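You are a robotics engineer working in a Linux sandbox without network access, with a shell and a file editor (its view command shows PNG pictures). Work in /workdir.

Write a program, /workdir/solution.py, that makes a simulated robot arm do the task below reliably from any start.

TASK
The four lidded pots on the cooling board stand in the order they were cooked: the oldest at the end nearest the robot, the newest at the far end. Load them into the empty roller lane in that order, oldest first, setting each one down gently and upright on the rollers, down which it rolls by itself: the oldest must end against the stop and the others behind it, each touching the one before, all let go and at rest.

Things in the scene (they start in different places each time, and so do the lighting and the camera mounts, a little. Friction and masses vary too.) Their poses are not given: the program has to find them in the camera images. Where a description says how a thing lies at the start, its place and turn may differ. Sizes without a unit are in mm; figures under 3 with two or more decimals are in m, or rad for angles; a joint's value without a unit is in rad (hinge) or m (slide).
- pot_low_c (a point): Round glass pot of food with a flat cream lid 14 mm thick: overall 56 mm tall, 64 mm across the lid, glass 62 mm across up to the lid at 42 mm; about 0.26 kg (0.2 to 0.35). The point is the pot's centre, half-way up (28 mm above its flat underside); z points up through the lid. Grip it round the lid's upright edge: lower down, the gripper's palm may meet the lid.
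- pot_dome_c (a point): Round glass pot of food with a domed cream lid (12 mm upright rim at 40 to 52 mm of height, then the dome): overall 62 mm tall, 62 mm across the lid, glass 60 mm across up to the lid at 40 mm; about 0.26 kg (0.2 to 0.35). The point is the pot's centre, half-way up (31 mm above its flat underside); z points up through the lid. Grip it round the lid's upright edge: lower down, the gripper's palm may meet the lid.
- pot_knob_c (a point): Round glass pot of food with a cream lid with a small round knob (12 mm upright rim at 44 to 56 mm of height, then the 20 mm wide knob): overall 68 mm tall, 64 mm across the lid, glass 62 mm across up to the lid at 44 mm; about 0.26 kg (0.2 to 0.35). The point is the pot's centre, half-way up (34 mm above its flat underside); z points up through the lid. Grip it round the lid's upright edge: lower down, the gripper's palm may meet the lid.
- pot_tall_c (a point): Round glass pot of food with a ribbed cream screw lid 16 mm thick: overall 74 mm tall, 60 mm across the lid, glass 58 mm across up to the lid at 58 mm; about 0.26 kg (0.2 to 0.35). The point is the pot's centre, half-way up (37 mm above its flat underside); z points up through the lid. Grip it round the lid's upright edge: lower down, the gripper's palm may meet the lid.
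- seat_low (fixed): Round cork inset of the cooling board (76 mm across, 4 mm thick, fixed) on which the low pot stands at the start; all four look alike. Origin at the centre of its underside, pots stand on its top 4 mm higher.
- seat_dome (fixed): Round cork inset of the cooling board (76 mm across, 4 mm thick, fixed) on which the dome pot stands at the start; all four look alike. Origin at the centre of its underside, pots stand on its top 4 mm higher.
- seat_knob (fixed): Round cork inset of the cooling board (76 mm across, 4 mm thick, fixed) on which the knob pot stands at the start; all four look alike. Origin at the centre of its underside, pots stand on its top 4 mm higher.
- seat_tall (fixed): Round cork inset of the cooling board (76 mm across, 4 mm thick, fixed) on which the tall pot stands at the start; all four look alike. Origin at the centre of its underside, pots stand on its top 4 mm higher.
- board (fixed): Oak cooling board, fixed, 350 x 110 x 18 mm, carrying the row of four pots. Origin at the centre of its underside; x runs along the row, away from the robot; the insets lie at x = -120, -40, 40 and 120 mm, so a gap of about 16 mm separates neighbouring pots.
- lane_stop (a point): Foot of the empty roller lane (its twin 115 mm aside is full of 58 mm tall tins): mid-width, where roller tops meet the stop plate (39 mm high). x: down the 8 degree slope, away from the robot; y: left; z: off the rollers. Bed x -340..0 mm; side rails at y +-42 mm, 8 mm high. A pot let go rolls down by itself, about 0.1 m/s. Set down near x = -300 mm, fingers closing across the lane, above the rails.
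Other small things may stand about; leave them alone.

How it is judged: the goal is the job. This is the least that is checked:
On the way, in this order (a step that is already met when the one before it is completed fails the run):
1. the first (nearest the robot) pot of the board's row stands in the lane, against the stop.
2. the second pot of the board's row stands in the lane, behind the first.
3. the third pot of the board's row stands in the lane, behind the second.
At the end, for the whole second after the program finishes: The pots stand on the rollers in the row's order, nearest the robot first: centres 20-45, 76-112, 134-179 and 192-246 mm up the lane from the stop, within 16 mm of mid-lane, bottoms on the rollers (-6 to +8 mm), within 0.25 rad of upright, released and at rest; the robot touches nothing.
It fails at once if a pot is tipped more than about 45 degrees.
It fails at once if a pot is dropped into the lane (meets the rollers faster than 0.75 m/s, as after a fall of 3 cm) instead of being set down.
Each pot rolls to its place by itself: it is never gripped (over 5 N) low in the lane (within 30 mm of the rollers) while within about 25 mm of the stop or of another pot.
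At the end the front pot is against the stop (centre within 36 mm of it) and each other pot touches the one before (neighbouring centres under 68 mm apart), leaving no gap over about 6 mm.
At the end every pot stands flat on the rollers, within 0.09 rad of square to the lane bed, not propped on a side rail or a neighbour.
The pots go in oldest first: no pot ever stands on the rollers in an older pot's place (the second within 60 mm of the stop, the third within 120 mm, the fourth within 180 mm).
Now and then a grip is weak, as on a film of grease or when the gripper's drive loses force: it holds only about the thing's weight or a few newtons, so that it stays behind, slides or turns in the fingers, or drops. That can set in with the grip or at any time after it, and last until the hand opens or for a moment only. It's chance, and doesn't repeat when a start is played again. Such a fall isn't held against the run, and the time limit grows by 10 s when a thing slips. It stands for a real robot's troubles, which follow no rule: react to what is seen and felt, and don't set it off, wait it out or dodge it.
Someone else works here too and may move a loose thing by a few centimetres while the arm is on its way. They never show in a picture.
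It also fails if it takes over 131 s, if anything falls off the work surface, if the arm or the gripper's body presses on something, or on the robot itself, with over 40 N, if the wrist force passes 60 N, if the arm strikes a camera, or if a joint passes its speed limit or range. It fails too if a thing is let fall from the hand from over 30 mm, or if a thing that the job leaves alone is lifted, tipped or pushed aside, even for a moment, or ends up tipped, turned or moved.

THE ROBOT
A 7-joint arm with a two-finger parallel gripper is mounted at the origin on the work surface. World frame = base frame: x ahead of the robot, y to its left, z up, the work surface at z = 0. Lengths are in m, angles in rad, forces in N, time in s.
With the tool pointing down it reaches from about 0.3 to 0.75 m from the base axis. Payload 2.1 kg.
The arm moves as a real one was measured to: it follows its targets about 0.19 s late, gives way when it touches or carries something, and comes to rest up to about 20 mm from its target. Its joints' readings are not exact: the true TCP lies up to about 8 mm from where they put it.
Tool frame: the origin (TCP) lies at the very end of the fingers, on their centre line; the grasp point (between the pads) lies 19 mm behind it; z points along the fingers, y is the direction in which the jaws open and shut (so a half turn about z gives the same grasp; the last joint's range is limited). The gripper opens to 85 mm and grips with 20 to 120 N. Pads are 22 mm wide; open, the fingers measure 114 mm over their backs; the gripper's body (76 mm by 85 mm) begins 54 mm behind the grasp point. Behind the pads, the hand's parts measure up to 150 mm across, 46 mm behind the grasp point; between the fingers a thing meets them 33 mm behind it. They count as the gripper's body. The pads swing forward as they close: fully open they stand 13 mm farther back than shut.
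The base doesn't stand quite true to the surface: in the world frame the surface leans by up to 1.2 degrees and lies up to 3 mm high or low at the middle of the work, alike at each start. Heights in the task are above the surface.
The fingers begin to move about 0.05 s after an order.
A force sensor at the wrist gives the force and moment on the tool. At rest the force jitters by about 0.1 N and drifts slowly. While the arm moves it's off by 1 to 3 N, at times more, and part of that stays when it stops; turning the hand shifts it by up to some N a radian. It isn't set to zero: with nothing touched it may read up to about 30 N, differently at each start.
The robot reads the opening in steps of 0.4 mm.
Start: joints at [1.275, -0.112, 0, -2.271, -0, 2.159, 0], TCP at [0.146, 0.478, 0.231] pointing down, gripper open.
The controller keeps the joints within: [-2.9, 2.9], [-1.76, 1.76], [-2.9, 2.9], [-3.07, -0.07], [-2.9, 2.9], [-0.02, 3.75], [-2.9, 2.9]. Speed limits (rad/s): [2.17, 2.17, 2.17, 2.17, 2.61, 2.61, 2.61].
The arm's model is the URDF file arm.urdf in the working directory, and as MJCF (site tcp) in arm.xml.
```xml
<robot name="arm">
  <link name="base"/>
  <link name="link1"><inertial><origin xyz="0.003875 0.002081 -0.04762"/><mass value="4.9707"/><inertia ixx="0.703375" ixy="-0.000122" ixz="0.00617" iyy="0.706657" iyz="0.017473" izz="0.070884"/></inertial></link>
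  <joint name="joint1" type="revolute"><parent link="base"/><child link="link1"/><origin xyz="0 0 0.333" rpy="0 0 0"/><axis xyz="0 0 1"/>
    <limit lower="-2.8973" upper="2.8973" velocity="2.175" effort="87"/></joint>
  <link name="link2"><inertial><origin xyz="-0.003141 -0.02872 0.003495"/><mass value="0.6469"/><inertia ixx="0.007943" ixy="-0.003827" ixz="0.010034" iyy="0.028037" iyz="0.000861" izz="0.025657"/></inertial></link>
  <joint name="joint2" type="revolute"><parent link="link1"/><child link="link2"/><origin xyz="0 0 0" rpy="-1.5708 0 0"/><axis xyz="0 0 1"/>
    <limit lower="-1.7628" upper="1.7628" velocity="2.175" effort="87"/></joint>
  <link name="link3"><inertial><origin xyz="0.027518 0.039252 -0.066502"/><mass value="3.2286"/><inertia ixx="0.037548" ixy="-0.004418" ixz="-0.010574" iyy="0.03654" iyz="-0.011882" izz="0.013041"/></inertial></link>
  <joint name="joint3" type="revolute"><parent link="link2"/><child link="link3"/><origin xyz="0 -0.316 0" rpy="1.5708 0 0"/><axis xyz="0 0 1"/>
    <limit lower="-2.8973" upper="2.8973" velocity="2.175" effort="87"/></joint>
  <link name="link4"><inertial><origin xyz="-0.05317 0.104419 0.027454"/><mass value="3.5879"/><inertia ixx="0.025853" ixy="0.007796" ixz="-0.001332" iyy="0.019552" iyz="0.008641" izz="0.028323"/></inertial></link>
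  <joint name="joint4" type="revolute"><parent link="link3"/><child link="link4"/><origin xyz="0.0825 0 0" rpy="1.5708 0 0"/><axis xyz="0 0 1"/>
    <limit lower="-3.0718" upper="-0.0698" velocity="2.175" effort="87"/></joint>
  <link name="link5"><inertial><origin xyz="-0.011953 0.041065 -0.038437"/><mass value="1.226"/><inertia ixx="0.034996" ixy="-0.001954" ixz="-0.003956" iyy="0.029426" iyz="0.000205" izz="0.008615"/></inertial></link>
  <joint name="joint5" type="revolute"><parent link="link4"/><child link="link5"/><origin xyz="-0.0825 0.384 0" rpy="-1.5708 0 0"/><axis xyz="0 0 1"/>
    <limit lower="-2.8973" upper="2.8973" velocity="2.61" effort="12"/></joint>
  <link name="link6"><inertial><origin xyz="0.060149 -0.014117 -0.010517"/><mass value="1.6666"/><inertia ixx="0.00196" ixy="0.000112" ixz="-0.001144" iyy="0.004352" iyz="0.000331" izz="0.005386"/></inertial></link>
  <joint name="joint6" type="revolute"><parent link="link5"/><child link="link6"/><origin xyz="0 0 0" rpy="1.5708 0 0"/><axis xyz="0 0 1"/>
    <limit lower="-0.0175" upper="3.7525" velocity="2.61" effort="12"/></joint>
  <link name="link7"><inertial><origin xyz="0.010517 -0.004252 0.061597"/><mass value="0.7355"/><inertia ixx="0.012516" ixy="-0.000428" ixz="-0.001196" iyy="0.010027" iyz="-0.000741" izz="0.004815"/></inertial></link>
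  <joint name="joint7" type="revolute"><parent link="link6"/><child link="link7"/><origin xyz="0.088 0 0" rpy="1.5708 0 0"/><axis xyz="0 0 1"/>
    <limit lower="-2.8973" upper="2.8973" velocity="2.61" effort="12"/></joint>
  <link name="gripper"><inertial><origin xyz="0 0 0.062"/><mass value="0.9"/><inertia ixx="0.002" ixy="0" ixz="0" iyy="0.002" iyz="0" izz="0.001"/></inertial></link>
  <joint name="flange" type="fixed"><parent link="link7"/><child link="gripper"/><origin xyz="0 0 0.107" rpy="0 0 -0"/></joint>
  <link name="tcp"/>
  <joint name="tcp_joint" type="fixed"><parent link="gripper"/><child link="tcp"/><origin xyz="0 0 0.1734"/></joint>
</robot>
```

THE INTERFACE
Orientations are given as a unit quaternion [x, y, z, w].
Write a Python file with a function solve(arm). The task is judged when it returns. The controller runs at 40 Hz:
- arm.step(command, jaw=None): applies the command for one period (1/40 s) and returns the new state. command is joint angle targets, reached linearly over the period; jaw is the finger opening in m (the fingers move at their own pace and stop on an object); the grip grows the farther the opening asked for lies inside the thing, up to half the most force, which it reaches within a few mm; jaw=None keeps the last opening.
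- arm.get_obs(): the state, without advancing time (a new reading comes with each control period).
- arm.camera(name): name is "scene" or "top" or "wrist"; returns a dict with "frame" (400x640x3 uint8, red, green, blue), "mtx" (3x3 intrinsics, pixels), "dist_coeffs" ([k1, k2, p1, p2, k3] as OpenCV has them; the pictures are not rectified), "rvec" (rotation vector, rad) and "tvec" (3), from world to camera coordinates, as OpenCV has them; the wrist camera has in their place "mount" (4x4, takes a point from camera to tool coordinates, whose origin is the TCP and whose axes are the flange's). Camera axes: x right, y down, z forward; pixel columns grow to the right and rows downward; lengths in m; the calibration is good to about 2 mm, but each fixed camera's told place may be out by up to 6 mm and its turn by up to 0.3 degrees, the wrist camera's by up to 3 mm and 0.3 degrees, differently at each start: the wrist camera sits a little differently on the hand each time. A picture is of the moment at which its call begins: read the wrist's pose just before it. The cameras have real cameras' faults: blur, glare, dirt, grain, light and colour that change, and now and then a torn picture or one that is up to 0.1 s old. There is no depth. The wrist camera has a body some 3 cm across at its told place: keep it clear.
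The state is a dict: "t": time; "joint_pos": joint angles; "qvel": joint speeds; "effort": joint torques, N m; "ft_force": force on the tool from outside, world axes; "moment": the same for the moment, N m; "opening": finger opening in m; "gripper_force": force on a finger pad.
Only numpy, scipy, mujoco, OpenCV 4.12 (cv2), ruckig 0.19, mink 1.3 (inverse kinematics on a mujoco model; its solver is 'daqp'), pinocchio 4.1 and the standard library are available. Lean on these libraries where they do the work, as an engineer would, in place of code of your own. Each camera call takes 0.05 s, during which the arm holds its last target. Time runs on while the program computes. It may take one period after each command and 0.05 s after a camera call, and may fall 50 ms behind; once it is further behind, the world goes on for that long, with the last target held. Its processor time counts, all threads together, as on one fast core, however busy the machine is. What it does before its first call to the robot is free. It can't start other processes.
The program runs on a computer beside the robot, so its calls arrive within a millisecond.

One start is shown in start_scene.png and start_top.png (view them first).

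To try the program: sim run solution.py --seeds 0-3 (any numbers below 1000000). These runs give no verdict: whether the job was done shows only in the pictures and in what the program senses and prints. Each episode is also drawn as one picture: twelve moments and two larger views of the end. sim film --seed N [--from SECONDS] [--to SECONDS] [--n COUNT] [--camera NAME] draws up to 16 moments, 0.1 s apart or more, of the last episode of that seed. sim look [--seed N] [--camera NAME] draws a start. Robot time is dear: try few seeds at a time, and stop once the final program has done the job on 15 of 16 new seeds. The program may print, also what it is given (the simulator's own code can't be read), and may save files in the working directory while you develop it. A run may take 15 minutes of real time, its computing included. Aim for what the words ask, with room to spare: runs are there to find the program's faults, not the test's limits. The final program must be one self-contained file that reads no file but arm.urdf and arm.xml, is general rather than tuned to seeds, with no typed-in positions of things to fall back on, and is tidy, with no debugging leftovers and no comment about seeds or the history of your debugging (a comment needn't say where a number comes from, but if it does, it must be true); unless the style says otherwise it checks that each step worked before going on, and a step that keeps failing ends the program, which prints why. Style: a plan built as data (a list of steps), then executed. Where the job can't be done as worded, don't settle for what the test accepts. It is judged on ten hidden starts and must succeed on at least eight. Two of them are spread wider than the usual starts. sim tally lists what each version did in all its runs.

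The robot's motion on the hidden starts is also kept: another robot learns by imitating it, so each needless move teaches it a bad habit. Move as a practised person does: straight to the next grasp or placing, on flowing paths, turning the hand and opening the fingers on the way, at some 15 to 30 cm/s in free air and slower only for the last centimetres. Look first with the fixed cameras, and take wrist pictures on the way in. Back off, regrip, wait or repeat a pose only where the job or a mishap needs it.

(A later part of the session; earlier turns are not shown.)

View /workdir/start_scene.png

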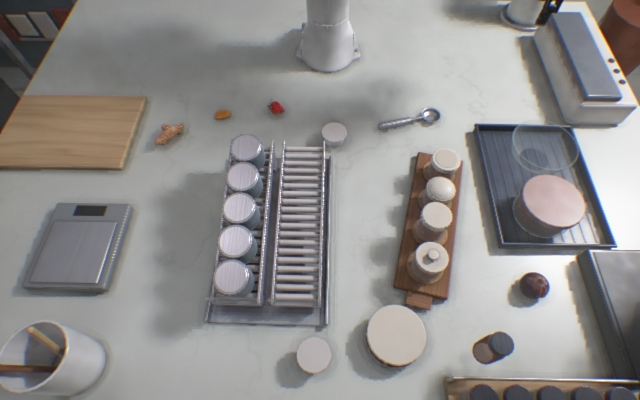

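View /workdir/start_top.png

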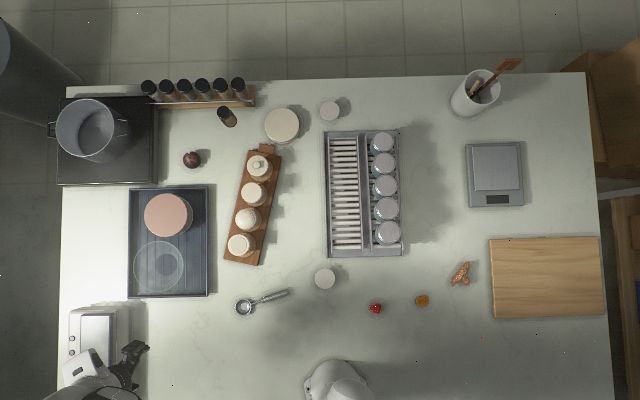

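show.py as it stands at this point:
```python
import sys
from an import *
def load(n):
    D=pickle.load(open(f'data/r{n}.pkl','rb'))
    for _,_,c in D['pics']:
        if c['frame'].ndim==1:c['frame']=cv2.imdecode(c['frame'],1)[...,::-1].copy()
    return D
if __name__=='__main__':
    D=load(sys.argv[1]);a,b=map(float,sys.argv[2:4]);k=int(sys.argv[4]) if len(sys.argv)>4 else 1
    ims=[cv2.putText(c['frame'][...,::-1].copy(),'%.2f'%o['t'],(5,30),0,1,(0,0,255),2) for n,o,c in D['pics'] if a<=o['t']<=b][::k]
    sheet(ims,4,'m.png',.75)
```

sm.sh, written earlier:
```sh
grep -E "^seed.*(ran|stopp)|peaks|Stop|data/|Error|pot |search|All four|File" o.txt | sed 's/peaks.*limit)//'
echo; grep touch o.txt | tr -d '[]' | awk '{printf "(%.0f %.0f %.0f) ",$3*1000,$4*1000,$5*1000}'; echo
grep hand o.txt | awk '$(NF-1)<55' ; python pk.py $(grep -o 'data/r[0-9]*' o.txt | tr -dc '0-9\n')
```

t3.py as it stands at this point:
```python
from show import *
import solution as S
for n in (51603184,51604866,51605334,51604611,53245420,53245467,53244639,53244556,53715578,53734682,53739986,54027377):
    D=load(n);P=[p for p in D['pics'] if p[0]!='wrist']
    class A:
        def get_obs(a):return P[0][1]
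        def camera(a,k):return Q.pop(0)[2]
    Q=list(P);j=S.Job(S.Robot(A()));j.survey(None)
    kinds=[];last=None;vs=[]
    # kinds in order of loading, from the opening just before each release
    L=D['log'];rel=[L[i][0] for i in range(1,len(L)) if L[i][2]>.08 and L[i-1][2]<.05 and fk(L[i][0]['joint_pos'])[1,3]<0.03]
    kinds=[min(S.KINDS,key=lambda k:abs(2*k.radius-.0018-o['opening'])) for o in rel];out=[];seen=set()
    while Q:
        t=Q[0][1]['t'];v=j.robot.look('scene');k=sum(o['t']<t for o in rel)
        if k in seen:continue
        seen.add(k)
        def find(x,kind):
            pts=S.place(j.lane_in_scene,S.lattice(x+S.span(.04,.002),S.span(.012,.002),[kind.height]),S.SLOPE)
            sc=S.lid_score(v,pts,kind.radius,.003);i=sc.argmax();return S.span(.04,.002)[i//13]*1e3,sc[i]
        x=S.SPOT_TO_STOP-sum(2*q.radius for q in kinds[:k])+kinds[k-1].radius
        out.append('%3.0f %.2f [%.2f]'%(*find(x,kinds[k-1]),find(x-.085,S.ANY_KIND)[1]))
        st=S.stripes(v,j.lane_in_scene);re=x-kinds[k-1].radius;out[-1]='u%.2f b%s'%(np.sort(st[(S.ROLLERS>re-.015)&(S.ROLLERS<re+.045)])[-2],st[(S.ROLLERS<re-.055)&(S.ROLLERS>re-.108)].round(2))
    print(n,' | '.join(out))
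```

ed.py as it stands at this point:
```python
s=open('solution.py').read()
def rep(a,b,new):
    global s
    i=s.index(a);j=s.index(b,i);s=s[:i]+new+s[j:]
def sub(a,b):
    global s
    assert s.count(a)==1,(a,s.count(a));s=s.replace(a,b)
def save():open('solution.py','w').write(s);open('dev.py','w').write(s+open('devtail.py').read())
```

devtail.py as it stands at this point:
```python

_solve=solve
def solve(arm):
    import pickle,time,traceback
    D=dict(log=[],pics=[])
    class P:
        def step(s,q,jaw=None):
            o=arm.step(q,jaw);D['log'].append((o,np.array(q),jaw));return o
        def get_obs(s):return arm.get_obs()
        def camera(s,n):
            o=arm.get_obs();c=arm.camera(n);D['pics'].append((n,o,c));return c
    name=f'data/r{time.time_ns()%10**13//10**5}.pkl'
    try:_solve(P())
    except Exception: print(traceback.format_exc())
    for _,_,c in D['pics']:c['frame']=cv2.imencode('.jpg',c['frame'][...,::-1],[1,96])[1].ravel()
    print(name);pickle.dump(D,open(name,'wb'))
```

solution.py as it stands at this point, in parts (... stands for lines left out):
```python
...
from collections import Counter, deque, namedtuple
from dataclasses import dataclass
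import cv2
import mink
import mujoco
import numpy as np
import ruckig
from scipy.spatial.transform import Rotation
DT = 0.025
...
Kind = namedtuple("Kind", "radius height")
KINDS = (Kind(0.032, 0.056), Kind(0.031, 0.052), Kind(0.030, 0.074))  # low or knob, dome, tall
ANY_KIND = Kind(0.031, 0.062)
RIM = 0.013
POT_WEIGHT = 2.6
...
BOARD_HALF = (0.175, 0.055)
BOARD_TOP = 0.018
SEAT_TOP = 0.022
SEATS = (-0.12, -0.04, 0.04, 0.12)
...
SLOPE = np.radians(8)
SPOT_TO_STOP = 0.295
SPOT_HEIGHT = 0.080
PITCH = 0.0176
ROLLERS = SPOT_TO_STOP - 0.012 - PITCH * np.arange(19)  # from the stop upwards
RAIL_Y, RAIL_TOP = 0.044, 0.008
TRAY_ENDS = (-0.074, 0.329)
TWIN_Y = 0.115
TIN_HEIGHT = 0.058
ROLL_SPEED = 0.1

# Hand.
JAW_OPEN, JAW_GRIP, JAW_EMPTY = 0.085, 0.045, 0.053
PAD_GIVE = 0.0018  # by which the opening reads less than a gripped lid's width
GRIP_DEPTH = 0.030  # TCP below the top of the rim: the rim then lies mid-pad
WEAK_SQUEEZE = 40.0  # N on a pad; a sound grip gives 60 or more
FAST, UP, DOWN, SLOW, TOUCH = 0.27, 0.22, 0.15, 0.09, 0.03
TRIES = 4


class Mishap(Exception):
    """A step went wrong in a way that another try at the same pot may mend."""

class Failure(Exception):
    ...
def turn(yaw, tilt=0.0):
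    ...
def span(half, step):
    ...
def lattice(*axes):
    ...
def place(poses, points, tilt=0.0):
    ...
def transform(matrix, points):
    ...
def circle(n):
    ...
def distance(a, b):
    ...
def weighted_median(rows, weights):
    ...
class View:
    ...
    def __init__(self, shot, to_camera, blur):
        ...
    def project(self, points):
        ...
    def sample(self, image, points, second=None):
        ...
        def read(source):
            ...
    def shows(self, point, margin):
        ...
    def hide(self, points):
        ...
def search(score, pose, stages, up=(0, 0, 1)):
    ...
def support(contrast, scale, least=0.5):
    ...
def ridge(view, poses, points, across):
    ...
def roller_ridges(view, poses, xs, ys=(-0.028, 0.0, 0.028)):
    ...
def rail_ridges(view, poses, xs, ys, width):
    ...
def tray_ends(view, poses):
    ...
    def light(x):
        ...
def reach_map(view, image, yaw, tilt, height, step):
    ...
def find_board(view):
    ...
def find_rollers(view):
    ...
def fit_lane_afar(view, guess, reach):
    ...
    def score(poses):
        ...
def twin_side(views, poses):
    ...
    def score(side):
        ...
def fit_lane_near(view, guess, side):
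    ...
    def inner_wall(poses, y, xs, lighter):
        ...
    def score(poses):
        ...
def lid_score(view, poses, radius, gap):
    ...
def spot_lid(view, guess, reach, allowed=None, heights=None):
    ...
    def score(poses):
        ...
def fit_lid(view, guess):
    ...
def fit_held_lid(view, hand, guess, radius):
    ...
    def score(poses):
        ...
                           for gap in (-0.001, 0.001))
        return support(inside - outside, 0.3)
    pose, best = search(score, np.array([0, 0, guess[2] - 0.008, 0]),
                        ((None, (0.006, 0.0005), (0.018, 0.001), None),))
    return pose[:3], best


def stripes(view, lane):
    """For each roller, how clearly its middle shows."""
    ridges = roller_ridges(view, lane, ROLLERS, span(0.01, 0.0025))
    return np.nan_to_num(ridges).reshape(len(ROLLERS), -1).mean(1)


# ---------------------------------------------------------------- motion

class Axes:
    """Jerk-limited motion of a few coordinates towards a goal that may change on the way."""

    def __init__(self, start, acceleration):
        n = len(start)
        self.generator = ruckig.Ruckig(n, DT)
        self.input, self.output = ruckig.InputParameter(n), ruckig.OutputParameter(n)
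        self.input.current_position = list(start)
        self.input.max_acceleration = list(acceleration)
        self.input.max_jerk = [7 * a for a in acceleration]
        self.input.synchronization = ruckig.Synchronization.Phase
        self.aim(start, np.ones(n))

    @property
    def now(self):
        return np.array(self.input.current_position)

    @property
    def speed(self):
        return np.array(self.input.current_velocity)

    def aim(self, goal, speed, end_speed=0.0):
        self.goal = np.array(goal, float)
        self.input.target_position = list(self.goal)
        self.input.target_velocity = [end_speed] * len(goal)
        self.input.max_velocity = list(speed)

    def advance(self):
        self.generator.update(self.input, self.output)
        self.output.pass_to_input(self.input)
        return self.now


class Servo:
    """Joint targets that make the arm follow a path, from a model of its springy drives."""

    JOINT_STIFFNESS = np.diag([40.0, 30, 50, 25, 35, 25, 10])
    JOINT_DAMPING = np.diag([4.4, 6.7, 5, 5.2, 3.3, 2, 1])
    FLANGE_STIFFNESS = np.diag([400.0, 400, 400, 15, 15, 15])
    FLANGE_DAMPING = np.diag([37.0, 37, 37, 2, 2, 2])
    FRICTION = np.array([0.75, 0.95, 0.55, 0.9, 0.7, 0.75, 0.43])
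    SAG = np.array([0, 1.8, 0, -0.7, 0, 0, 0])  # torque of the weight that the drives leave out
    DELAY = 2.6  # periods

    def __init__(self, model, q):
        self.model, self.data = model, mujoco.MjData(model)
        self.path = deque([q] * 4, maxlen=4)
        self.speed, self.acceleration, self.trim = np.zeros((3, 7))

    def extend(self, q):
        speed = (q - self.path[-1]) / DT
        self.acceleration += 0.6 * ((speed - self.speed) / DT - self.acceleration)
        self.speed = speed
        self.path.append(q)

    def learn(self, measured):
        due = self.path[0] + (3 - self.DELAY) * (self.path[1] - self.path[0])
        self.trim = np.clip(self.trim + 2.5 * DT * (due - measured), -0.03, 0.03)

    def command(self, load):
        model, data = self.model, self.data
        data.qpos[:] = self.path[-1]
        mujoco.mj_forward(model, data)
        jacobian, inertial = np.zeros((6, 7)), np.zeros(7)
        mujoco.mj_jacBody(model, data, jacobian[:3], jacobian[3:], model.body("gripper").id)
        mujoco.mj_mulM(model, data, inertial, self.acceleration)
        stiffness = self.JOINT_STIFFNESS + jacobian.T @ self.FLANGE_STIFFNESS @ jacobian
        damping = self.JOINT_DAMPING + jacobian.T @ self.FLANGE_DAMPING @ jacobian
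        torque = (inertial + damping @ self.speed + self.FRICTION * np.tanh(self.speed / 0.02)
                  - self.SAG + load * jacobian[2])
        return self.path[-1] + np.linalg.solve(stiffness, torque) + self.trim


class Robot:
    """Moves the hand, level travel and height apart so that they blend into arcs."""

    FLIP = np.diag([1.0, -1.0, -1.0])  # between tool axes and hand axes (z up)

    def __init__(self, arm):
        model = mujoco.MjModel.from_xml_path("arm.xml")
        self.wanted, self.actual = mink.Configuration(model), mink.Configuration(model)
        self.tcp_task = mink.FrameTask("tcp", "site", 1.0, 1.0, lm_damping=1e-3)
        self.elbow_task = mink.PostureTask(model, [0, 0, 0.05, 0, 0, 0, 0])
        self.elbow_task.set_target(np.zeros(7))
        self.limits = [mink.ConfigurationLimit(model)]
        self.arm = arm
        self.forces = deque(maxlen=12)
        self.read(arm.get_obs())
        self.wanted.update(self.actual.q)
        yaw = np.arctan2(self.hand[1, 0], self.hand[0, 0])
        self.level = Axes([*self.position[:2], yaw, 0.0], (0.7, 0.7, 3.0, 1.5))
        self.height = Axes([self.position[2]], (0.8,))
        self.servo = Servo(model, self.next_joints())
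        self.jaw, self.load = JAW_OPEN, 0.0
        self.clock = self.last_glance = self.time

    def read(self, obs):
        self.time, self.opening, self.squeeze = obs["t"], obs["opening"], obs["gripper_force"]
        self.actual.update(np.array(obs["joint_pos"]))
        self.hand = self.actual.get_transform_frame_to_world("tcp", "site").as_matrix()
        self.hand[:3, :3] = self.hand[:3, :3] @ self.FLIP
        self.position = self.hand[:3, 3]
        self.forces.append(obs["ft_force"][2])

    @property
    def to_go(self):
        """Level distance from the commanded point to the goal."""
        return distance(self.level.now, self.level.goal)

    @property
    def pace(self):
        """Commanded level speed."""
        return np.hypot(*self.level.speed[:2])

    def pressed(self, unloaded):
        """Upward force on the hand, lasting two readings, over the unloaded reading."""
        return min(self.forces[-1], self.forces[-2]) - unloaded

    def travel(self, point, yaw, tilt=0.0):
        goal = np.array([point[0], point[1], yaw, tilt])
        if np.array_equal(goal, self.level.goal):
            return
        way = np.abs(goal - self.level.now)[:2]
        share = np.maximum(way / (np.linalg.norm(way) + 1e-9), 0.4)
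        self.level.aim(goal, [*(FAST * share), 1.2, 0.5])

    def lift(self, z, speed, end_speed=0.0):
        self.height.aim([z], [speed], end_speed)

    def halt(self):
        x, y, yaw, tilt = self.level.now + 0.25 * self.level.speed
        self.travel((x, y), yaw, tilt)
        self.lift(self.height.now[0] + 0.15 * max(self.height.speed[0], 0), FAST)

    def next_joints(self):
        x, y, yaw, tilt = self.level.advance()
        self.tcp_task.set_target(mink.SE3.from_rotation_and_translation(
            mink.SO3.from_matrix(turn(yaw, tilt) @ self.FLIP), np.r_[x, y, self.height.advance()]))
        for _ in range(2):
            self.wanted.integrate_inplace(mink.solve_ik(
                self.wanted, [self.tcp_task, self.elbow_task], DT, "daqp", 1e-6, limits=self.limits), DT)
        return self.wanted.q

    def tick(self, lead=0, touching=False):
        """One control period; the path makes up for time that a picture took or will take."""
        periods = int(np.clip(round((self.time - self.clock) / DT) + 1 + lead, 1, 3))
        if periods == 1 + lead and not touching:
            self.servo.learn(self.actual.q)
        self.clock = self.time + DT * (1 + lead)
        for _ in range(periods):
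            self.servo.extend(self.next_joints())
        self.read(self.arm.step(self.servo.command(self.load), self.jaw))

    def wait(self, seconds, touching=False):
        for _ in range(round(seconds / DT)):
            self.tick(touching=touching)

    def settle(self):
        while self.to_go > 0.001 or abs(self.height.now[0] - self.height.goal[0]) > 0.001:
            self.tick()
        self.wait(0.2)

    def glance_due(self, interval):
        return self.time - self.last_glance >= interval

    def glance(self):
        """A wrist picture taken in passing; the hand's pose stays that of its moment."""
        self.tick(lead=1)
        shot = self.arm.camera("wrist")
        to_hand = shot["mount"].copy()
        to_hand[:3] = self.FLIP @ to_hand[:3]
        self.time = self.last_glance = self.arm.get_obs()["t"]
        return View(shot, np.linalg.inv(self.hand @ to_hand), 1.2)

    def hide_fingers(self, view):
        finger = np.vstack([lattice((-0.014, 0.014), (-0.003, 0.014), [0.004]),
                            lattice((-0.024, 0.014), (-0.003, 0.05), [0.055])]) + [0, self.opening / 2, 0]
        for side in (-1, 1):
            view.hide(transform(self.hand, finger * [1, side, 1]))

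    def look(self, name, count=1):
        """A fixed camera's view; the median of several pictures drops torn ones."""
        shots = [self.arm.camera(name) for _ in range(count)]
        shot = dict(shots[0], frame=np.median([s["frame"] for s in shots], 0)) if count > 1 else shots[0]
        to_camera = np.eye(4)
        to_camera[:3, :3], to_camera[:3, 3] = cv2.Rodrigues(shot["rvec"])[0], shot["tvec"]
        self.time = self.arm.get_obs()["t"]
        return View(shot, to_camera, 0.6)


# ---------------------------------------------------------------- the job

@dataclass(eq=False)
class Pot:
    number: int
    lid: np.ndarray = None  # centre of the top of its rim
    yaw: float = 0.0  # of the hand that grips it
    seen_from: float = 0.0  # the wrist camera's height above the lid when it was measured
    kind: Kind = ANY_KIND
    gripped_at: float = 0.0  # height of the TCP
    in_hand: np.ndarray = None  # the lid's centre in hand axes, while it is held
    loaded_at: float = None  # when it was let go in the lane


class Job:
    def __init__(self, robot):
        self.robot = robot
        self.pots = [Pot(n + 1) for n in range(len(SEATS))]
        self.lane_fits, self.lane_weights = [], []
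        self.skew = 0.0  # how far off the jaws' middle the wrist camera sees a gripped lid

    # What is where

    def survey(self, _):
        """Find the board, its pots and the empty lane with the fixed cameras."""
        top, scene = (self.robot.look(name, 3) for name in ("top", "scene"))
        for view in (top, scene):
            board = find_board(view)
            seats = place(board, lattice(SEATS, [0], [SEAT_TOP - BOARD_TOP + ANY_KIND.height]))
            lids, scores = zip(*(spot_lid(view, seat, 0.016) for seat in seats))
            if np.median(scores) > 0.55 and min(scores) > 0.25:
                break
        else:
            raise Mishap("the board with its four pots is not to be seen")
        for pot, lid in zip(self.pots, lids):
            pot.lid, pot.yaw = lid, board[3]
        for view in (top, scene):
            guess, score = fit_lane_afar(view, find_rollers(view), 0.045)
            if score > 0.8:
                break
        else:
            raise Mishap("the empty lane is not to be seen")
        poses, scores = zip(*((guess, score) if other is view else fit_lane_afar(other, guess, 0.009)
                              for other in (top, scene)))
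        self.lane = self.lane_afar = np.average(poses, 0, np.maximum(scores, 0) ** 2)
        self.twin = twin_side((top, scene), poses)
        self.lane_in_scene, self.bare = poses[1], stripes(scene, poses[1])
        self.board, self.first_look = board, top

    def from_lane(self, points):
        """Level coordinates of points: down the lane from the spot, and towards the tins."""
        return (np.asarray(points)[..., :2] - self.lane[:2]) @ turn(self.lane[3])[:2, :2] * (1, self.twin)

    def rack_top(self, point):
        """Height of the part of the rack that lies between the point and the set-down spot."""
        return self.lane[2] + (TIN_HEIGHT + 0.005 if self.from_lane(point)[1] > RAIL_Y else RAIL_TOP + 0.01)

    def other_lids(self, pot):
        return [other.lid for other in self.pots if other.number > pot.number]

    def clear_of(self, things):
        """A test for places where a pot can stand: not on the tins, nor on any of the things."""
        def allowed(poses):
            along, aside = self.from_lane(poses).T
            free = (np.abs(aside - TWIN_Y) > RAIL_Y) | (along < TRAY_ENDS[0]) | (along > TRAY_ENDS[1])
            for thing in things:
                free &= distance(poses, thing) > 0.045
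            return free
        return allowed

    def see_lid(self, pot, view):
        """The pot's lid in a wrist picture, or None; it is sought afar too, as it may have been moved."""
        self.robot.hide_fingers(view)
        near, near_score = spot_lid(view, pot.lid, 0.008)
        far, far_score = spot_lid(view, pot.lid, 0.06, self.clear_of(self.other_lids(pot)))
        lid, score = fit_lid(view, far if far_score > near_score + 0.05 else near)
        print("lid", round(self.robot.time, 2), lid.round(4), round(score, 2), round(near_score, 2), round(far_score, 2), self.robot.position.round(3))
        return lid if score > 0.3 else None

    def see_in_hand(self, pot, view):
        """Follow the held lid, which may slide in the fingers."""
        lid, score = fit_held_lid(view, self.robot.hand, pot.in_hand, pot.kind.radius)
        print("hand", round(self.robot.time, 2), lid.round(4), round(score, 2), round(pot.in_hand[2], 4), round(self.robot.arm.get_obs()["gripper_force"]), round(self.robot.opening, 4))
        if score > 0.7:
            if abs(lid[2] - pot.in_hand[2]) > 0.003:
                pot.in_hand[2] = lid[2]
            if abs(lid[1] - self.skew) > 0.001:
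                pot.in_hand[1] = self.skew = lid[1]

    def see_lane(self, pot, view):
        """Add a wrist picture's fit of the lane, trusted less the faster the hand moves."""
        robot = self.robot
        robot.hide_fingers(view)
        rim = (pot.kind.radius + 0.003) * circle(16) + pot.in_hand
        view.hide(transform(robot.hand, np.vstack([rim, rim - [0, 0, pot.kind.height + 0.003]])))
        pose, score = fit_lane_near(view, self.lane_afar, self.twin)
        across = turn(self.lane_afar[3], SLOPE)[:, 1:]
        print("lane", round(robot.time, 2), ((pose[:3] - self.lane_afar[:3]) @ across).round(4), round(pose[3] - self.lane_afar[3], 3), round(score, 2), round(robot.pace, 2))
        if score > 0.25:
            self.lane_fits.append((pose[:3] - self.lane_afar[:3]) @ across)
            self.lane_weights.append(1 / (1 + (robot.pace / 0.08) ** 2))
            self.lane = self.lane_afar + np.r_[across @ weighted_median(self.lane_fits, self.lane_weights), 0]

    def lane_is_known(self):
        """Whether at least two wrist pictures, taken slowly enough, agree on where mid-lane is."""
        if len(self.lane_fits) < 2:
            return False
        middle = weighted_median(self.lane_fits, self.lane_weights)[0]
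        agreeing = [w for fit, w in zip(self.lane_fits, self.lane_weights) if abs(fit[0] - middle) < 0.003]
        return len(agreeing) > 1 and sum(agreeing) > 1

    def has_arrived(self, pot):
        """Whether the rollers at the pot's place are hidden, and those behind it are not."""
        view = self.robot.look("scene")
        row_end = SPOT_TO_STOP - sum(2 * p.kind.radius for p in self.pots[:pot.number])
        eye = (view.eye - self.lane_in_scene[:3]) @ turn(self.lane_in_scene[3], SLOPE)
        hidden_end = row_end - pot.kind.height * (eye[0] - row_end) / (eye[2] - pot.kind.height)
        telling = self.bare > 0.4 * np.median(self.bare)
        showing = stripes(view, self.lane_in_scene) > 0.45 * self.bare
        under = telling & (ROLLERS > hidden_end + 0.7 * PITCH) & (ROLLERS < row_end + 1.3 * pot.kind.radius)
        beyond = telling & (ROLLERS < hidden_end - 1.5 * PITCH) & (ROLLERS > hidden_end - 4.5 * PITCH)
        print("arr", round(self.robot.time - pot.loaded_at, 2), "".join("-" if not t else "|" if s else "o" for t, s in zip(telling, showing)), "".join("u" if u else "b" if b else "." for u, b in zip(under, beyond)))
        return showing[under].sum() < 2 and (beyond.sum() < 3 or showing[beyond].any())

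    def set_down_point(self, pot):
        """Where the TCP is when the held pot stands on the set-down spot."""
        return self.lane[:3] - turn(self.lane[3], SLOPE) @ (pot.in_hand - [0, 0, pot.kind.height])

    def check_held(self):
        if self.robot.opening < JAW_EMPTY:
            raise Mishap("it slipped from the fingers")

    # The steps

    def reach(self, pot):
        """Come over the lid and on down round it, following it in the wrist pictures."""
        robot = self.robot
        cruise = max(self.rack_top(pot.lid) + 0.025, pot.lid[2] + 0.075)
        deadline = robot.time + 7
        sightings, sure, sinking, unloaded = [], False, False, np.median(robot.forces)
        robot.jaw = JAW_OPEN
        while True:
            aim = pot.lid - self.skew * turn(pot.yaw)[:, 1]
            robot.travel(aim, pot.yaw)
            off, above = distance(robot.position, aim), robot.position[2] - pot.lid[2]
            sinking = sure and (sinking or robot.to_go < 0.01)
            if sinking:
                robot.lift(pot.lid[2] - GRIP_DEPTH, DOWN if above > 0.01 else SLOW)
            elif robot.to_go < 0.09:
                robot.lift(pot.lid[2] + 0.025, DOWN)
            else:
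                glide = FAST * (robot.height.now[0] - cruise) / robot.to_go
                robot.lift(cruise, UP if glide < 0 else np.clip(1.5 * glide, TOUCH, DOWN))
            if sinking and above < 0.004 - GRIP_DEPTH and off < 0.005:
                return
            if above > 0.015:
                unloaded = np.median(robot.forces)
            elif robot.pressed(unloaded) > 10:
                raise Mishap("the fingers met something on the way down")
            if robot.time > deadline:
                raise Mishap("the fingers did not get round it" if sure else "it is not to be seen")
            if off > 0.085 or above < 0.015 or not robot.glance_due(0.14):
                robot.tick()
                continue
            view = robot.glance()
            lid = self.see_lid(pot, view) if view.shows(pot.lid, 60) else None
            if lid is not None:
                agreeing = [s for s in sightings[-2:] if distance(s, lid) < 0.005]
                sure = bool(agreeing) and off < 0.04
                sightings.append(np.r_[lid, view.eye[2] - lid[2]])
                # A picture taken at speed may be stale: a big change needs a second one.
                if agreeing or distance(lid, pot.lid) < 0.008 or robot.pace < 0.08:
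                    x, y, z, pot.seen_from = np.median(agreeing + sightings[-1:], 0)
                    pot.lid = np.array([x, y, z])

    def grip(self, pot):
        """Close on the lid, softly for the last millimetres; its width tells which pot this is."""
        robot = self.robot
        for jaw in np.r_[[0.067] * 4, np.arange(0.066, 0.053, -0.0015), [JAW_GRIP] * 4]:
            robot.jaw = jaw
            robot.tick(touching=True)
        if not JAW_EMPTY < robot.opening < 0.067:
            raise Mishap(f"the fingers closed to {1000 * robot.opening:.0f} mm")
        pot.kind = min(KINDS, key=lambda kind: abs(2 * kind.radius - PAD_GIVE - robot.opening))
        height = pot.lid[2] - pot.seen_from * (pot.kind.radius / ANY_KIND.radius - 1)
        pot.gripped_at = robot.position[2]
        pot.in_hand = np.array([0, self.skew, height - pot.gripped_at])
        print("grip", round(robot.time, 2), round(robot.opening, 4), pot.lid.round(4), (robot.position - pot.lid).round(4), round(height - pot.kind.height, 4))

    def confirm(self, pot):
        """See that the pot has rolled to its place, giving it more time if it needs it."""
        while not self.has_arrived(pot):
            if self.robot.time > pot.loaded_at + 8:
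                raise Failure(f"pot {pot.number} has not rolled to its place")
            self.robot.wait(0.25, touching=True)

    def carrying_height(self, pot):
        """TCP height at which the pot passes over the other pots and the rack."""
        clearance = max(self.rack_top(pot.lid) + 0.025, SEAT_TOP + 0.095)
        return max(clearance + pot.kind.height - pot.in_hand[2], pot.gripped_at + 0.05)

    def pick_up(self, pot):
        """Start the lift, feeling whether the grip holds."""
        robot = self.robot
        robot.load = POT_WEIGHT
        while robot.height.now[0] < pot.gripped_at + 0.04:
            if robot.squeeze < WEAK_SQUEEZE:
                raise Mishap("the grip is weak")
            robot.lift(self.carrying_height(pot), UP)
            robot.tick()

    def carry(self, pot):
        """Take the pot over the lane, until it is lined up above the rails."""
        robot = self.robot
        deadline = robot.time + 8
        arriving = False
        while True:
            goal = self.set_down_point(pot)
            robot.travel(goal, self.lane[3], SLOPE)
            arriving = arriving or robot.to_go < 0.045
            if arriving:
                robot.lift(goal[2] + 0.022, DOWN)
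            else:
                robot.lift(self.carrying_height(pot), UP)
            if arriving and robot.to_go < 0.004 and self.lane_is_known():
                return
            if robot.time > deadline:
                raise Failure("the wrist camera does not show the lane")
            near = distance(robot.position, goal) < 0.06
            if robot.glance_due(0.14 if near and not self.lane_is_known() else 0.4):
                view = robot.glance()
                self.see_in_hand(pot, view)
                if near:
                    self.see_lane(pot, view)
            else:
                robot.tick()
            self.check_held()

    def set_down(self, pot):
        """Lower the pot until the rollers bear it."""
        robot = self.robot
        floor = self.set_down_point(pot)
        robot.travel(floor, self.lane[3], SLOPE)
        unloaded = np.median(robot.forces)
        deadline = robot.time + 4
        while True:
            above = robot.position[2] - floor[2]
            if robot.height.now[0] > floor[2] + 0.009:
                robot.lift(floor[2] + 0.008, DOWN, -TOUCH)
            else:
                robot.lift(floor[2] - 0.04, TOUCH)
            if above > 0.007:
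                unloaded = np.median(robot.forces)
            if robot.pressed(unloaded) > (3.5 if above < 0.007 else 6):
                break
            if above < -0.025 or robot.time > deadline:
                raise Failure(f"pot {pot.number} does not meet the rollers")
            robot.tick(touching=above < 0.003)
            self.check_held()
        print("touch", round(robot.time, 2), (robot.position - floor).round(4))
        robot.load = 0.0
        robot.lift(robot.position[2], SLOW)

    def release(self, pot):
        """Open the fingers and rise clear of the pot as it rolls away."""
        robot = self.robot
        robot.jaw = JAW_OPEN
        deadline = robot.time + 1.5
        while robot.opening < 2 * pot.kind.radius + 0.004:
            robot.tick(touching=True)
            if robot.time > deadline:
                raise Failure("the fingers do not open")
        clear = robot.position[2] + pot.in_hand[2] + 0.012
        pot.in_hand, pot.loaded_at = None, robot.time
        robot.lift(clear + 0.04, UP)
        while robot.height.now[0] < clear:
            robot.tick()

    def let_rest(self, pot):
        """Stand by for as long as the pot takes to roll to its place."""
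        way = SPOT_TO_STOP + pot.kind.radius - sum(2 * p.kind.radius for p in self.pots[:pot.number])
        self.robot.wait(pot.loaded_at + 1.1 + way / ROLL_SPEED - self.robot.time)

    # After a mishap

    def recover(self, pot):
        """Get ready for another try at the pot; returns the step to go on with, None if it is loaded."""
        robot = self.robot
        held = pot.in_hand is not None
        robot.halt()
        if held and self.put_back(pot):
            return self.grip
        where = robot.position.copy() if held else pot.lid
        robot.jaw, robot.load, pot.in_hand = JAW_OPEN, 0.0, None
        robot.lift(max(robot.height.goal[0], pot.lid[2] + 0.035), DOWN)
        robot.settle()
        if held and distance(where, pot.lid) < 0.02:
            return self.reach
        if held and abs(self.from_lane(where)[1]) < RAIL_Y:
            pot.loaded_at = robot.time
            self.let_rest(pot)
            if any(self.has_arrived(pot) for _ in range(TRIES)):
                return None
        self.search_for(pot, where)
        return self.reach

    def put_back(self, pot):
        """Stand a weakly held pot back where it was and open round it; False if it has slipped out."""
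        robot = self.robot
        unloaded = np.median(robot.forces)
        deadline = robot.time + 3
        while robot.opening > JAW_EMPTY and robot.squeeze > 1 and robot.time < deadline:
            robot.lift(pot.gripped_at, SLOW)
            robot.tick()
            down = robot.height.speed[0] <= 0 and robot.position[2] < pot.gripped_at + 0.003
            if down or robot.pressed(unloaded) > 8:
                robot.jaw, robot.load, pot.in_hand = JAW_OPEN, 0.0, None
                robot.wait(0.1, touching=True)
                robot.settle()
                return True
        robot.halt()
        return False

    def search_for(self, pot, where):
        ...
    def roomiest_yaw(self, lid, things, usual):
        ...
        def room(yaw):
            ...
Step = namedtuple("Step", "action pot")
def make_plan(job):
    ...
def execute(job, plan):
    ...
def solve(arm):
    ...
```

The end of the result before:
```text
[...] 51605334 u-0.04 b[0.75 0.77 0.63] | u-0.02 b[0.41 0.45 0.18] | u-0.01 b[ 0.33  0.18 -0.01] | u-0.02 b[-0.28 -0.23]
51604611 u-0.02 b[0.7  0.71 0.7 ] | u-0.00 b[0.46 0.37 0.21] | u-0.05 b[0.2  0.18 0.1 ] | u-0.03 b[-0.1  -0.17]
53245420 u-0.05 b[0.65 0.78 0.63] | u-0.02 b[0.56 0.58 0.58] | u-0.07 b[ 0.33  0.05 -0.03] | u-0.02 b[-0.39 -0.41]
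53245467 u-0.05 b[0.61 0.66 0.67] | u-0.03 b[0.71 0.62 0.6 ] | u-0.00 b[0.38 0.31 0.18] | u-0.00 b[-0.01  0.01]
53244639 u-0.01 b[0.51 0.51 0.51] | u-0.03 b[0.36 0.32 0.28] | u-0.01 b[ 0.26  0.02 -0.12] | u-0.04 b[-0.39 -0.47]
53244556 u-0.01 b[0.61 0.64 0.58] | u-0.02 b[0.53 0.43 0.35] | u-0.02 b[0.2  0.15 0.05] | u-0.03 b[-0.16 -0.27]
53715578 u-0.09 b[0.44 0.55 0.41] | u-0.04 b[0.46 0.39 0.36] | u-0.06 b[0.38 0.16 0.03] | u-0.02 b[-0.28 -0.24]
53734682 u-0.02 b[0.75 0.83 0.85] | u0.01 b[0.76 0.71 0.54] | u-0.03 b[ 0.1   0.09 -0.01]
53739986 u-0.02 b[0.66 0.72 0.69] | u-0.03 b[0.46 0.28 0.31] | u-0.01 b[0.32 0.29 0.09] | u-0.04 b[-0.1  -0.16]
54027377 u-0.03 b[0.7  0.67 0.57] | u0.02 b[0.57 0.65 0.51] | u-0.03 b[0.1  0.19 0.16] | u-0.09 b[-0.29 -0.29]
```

```bash
cd /workdir; python - <<'E'
s=open('t3.py').read()
s=s.replace("sc=S.lid_score(v,pts,kind.radius,.003);","""o=S.circle(24);o=o[o[:,0]<.3]@S.turn(j.lane_in_scene[3],S.SLOPE).T
            a,b=(v.sample(v.warmth,pts[:,None]+(kind.radius+g)*o) for g in(-.005,.005));sc=S.support(a-b,.08)+.5*S.lid_score(v,pts,kind.radius,.003);""")
s=s.replace("        st=S.stripes","        #")
open('t3.py','w').write(s)
E
python t3.py
```

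```text
51603184   2 1.09 [0.57] |   0 1.11 [0.62] |   2 1.09 [0.56] |   2 1.11 [0.66]
51604866 -14 0.97 [0.59] | -12 0.83 [0.44] | -12 0.80 [0.45] | -12 0.98 [0.55]
51605334   0 1.04 [0.57] |   2 1.01 [0.56] |   4 0.86 [0.55] |   0 0.81 [0.74]
51604611   0 0.79 [0.58] |   2 0.82 [0.52] |   6 0.79 [0.64] | -24 0.62 [0.42]
53245420   6 1.05 [0.60] |   6 1.04 [0.58] |   4 0.93 [0.48] |   4 1.09 [0.33]
53245467   0 1.13 [0.54] |   2 1.11 [0.56] |   0 1.10 [0.44] |   2 1.17 [0.52]
53244639   4 0.93 [0.48] |   4 0.84 [0.53] |   0 0.98 [0.55] |   4 0.88 [0.35]
53244556   4 1.04 [0.61] |   2 0.91 [0.55] |   8 0.89 [0.67] |   8 0.86 [0.53]
53715578   6 1.00 [0.52] |   4 0.93 [0.53] |   6 0.85 [0.52] |   6 0.86 [0.62]
53734682   2 1.10 [0.60] |   4 1.00 [0.43] |   4 1.10 [0.49]
53739986   4 1.09 [0.60] |   4 1.09 [0.56] |   8 0.88 [0.61] |  -2 0.91 [0.65]
54027377   4 1.02 [0.47] |   8 0.94 [0.50] |   6 0.90 [0.51] |   2 1.01 [0.61]
```

```bash
cd /workdir; python - <<'E'
from ed import *
rep("def stripes(","# ---------------------------------------------------------------- motion",'''def bare_rollers(view, lane, xs):
    """How many of the rollers at xs show their middle."""
    ridges = roller_ridges(view, lane, xs, span(0.01, 0.0025)).reshape(len(xs), -1)
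    return int((ridges.mean(1) > 0.1).sum())


def lane_lid_score(view, lane, xs, kind):
    """Best score of a pot standing at one of xs; its cream lid is warmer than the lane behind it."""
    lids = place(lane, lattice(xs, span(0.012, 0.002), [kind.height]), SLOPE)
    outward = circle(24)
    outward = outward[outward[:, 0] < 0.3] @ turn(lane[3], SLOPE).T
    inside, outside = (view.sample(view.warmth, lids[:, None] + (kind.radius + gap) * outward)
                       for gap in (-0.005, 0.005))
    return (support(inside - outside, 0.08) + 0.5 * lid_score(view, lids, kind.radius, 0.003)).max()


''')
rep("    def has_arrived","    def set_down_point",'''    def has_arrived(self, pot):
        """Whether the rollers at the pot's place are hidden, with no clearer lid farther up the lane."""
        view, lane = self.robot.look("scene"), self.lane_in_scene
        x = self.place_in_lane(pot)
        there, short = (lane_lid_score(view, lane, xs, pot.kind)
                        for xs in (x + span(0.02, 0.002), np.arange(x - 0.026, -0.02, -0.002)))
        under = ROLLERS[np.abs(ROLLERS - x + 0.015) < pot.kind.radius]
        print("arr", round(self.robot.time - pot.loaded_at, 2), bare_rollers(view, lane, under), round(there, 2), round(short, 2))
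        return bare_rollers(view, lane, under) < 2 and there > short - 0.15

    def place_in_lane(self, pot):
        """How far down the lane from the spot the pot's centre comes to rest."""
        return SPOT_TO_STOP + pot.kind.radius - sum(2 * p.kind.radius for p in self.pots[:pot.number])

''')
rep("        way = SPOT_TO_STOP + pot","    # After a mishap","        self.robot.wait(pot.loaded_at + 1.1 + self.place_in_lane(pot) / ROLL_SPEED - self.robot.time)\n\n")
sub("        self.lane_in_scene, self.bare = poses[1], stripes(scene, poses[1])\n        self.board, self.first_look = board, top\n","        self.board, self.lane_in_scene, self.first_look = board, poses[1], top\n")
sub('''distance(s, lid) < 0.005]
                sure = bool(agreeing) and off < 0.04
''','''distance(s, lid) < 0.005]
                sure = (bool(agreeing) and off < 0.04) or (sure and distance(lid, pot.lid) < 0.008)
''')
rep("        deadline = robot.time + 3\n        while robot.opening > JAW_EMPTY","                robot.jaw, robot.load","""        while robot.opening > JAW_EMPTY and robot.squeeze > 1:
            robot.lift(pot.gripped_at, SLOW)
            robot.tick()
            down = abs(robot.height.now[0] - pot.gripped_at) < 0.0005 and robot.height.speed[0] <= 0
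            if down or robot.pressed(unloaded) > 6:
""")
sub("TRIES = 4","TRIES = 5")
sub("0.09, 0.03","0.09, 0.035")
sub('''(robot.position - pot.lid).round(4), round(height - pot.kind.height, 4))''','''(robot.position - pot.lid).round(4), round(height - pot.kind.height, 4), "moved", round(1e3 * float(distance(pot.lid, place(self.board, np.array([[SEATS[pot.number - 1], 0, 0]]))[0]))))''')
save()
t=open('devtail.py').read().replace("            o=arm.step(q,jaw);","""            if jaw<.05 and s.j>=.05:s.n+=1;s.t0=arm.get_obs()['t']
            s.j=jaw
            if jaw<.05 and s.n in DROP and 0<arm.get_obs()['t']-s.t0-DROP[s.n]<.12:jaw=.07
            o=arm.step(q,jaw);""").replace("    class P:\n","    class P:\n        n=0;j=1\n")
open('inj.py','w').write(open('solution.py').read()+"\nDROP={1:1.25,3:0.75,5:1.05}\n"+t)
E
sim run inj.py --seeds 6-7 > o.txt; bash sm.sh; grep -E "arr|grip " o.txt; tail -3 o.txt
```

```text
seed 6: ran (23.12 s, 0.47 s of it while the program computed)
  : {'wrist_N': 5.3, 'joint_speed': 0.47}
    4.6 s, pot 1: it slipped from the fingers
    search 6.53 [ 0.3478 -0.0372  0.143 ] 0.34 [ 0.52296993 -0.06291077  0.062     ] 3
    9.1 s, pot 1: the fingers closed to 48 mm
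    search 10.62 [ 0.3968 -0.0644  0.156 ] 0.43 [ 0.52298706 -0.0628709   0.062     ] 3
    12.3 s, pot 1: the fingers closed to 48 mm
    search 13.82 [ 0.452  -0.0601  0.156 ] 0.37 [ 0.53819113 -0.02160683  0.062     ] 3
    17.4 s, pot 1: the fingers closed to 48 mm
    search 18.95 [ 0.4519 -0.0603  0.154 ] 0.39 [ 0.5002866  -0.02716493  0.062     ] 3
    21.2 s, pot 1: the fingers closed to 48 mm
    Stopped: pot 1 went wrong 5 times: the fingers closed to 48 mm
    data/r55680278.pkl
seed 7: ran (10.36 s, 0.43 s of it while the program computed)
  : {'wrist_N': 6.24, 'joint_speed': 0.36}
    4.6 s, pot 1: it slipped from the fingers
    search 6.45 [0.4404 0.1012 0.138 ] 0.2 [ 0.58108501 -0.17361454  0.062     ] 3
    search 6.9 [0.4028 0.0549 0.133 ] 0.18 [ 0.58108501 -0.17361454  0.062     ] 3
    search 7.33 [0.4414 0.1012 0.138 ] 0.2 [ 0.58108501 -0.17361454  0.062     ] 3
    search 7.75 [0.4414 0.1012 0.138 ] 0.2 [ 0.58108501 -0.17361454  0.062     ] 3
    search 8.18 [0.4415 0.1008 0.139 ] 0.2 [ 0.58108501 -0.17361454  0.062     ] 3
    Stopped: pot 1 stands upright nowhere near where it was lost
    data/r55680241.pkl


    hand 4.58 [0.     0.0015 0.0206] 0.71 0.0296 0 0.0569
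    hand 4.58 [ 0.     -0.001   0.0054] 0.62 0.0234 0 0.0606
55680278 []
55680241 [(2.92, 8, 63)]
    grip 3.1 0.0584 [0.3652 0.2756 0.0975] [-0.0006  0.0005 -0.0304] 0.0297 moved 13
    grip 3.12 0.062 [0.4139 0.1866 0.0835] [ 0.      0.0013 -0.0299] 0.021 moved 14
seed 6 drawn, picture: /workdir/pics/film_47_6.png
seed 7 drawn, picture: /workdir/pics/film_47_7.png
2 run
```

```bash
cd /workdir; python show.py 55680278 4 11; cp m.png m2.png; python show.py 55680241 4 7; python -c "
import cv2,numpy as np
cv2.imwrite('m.png',np.vstack([cv2.imread('m2.png'),cv2.imread('m.png')]))"
```

View /workdir/m.png

View /workdir/pics/film_47_7.png

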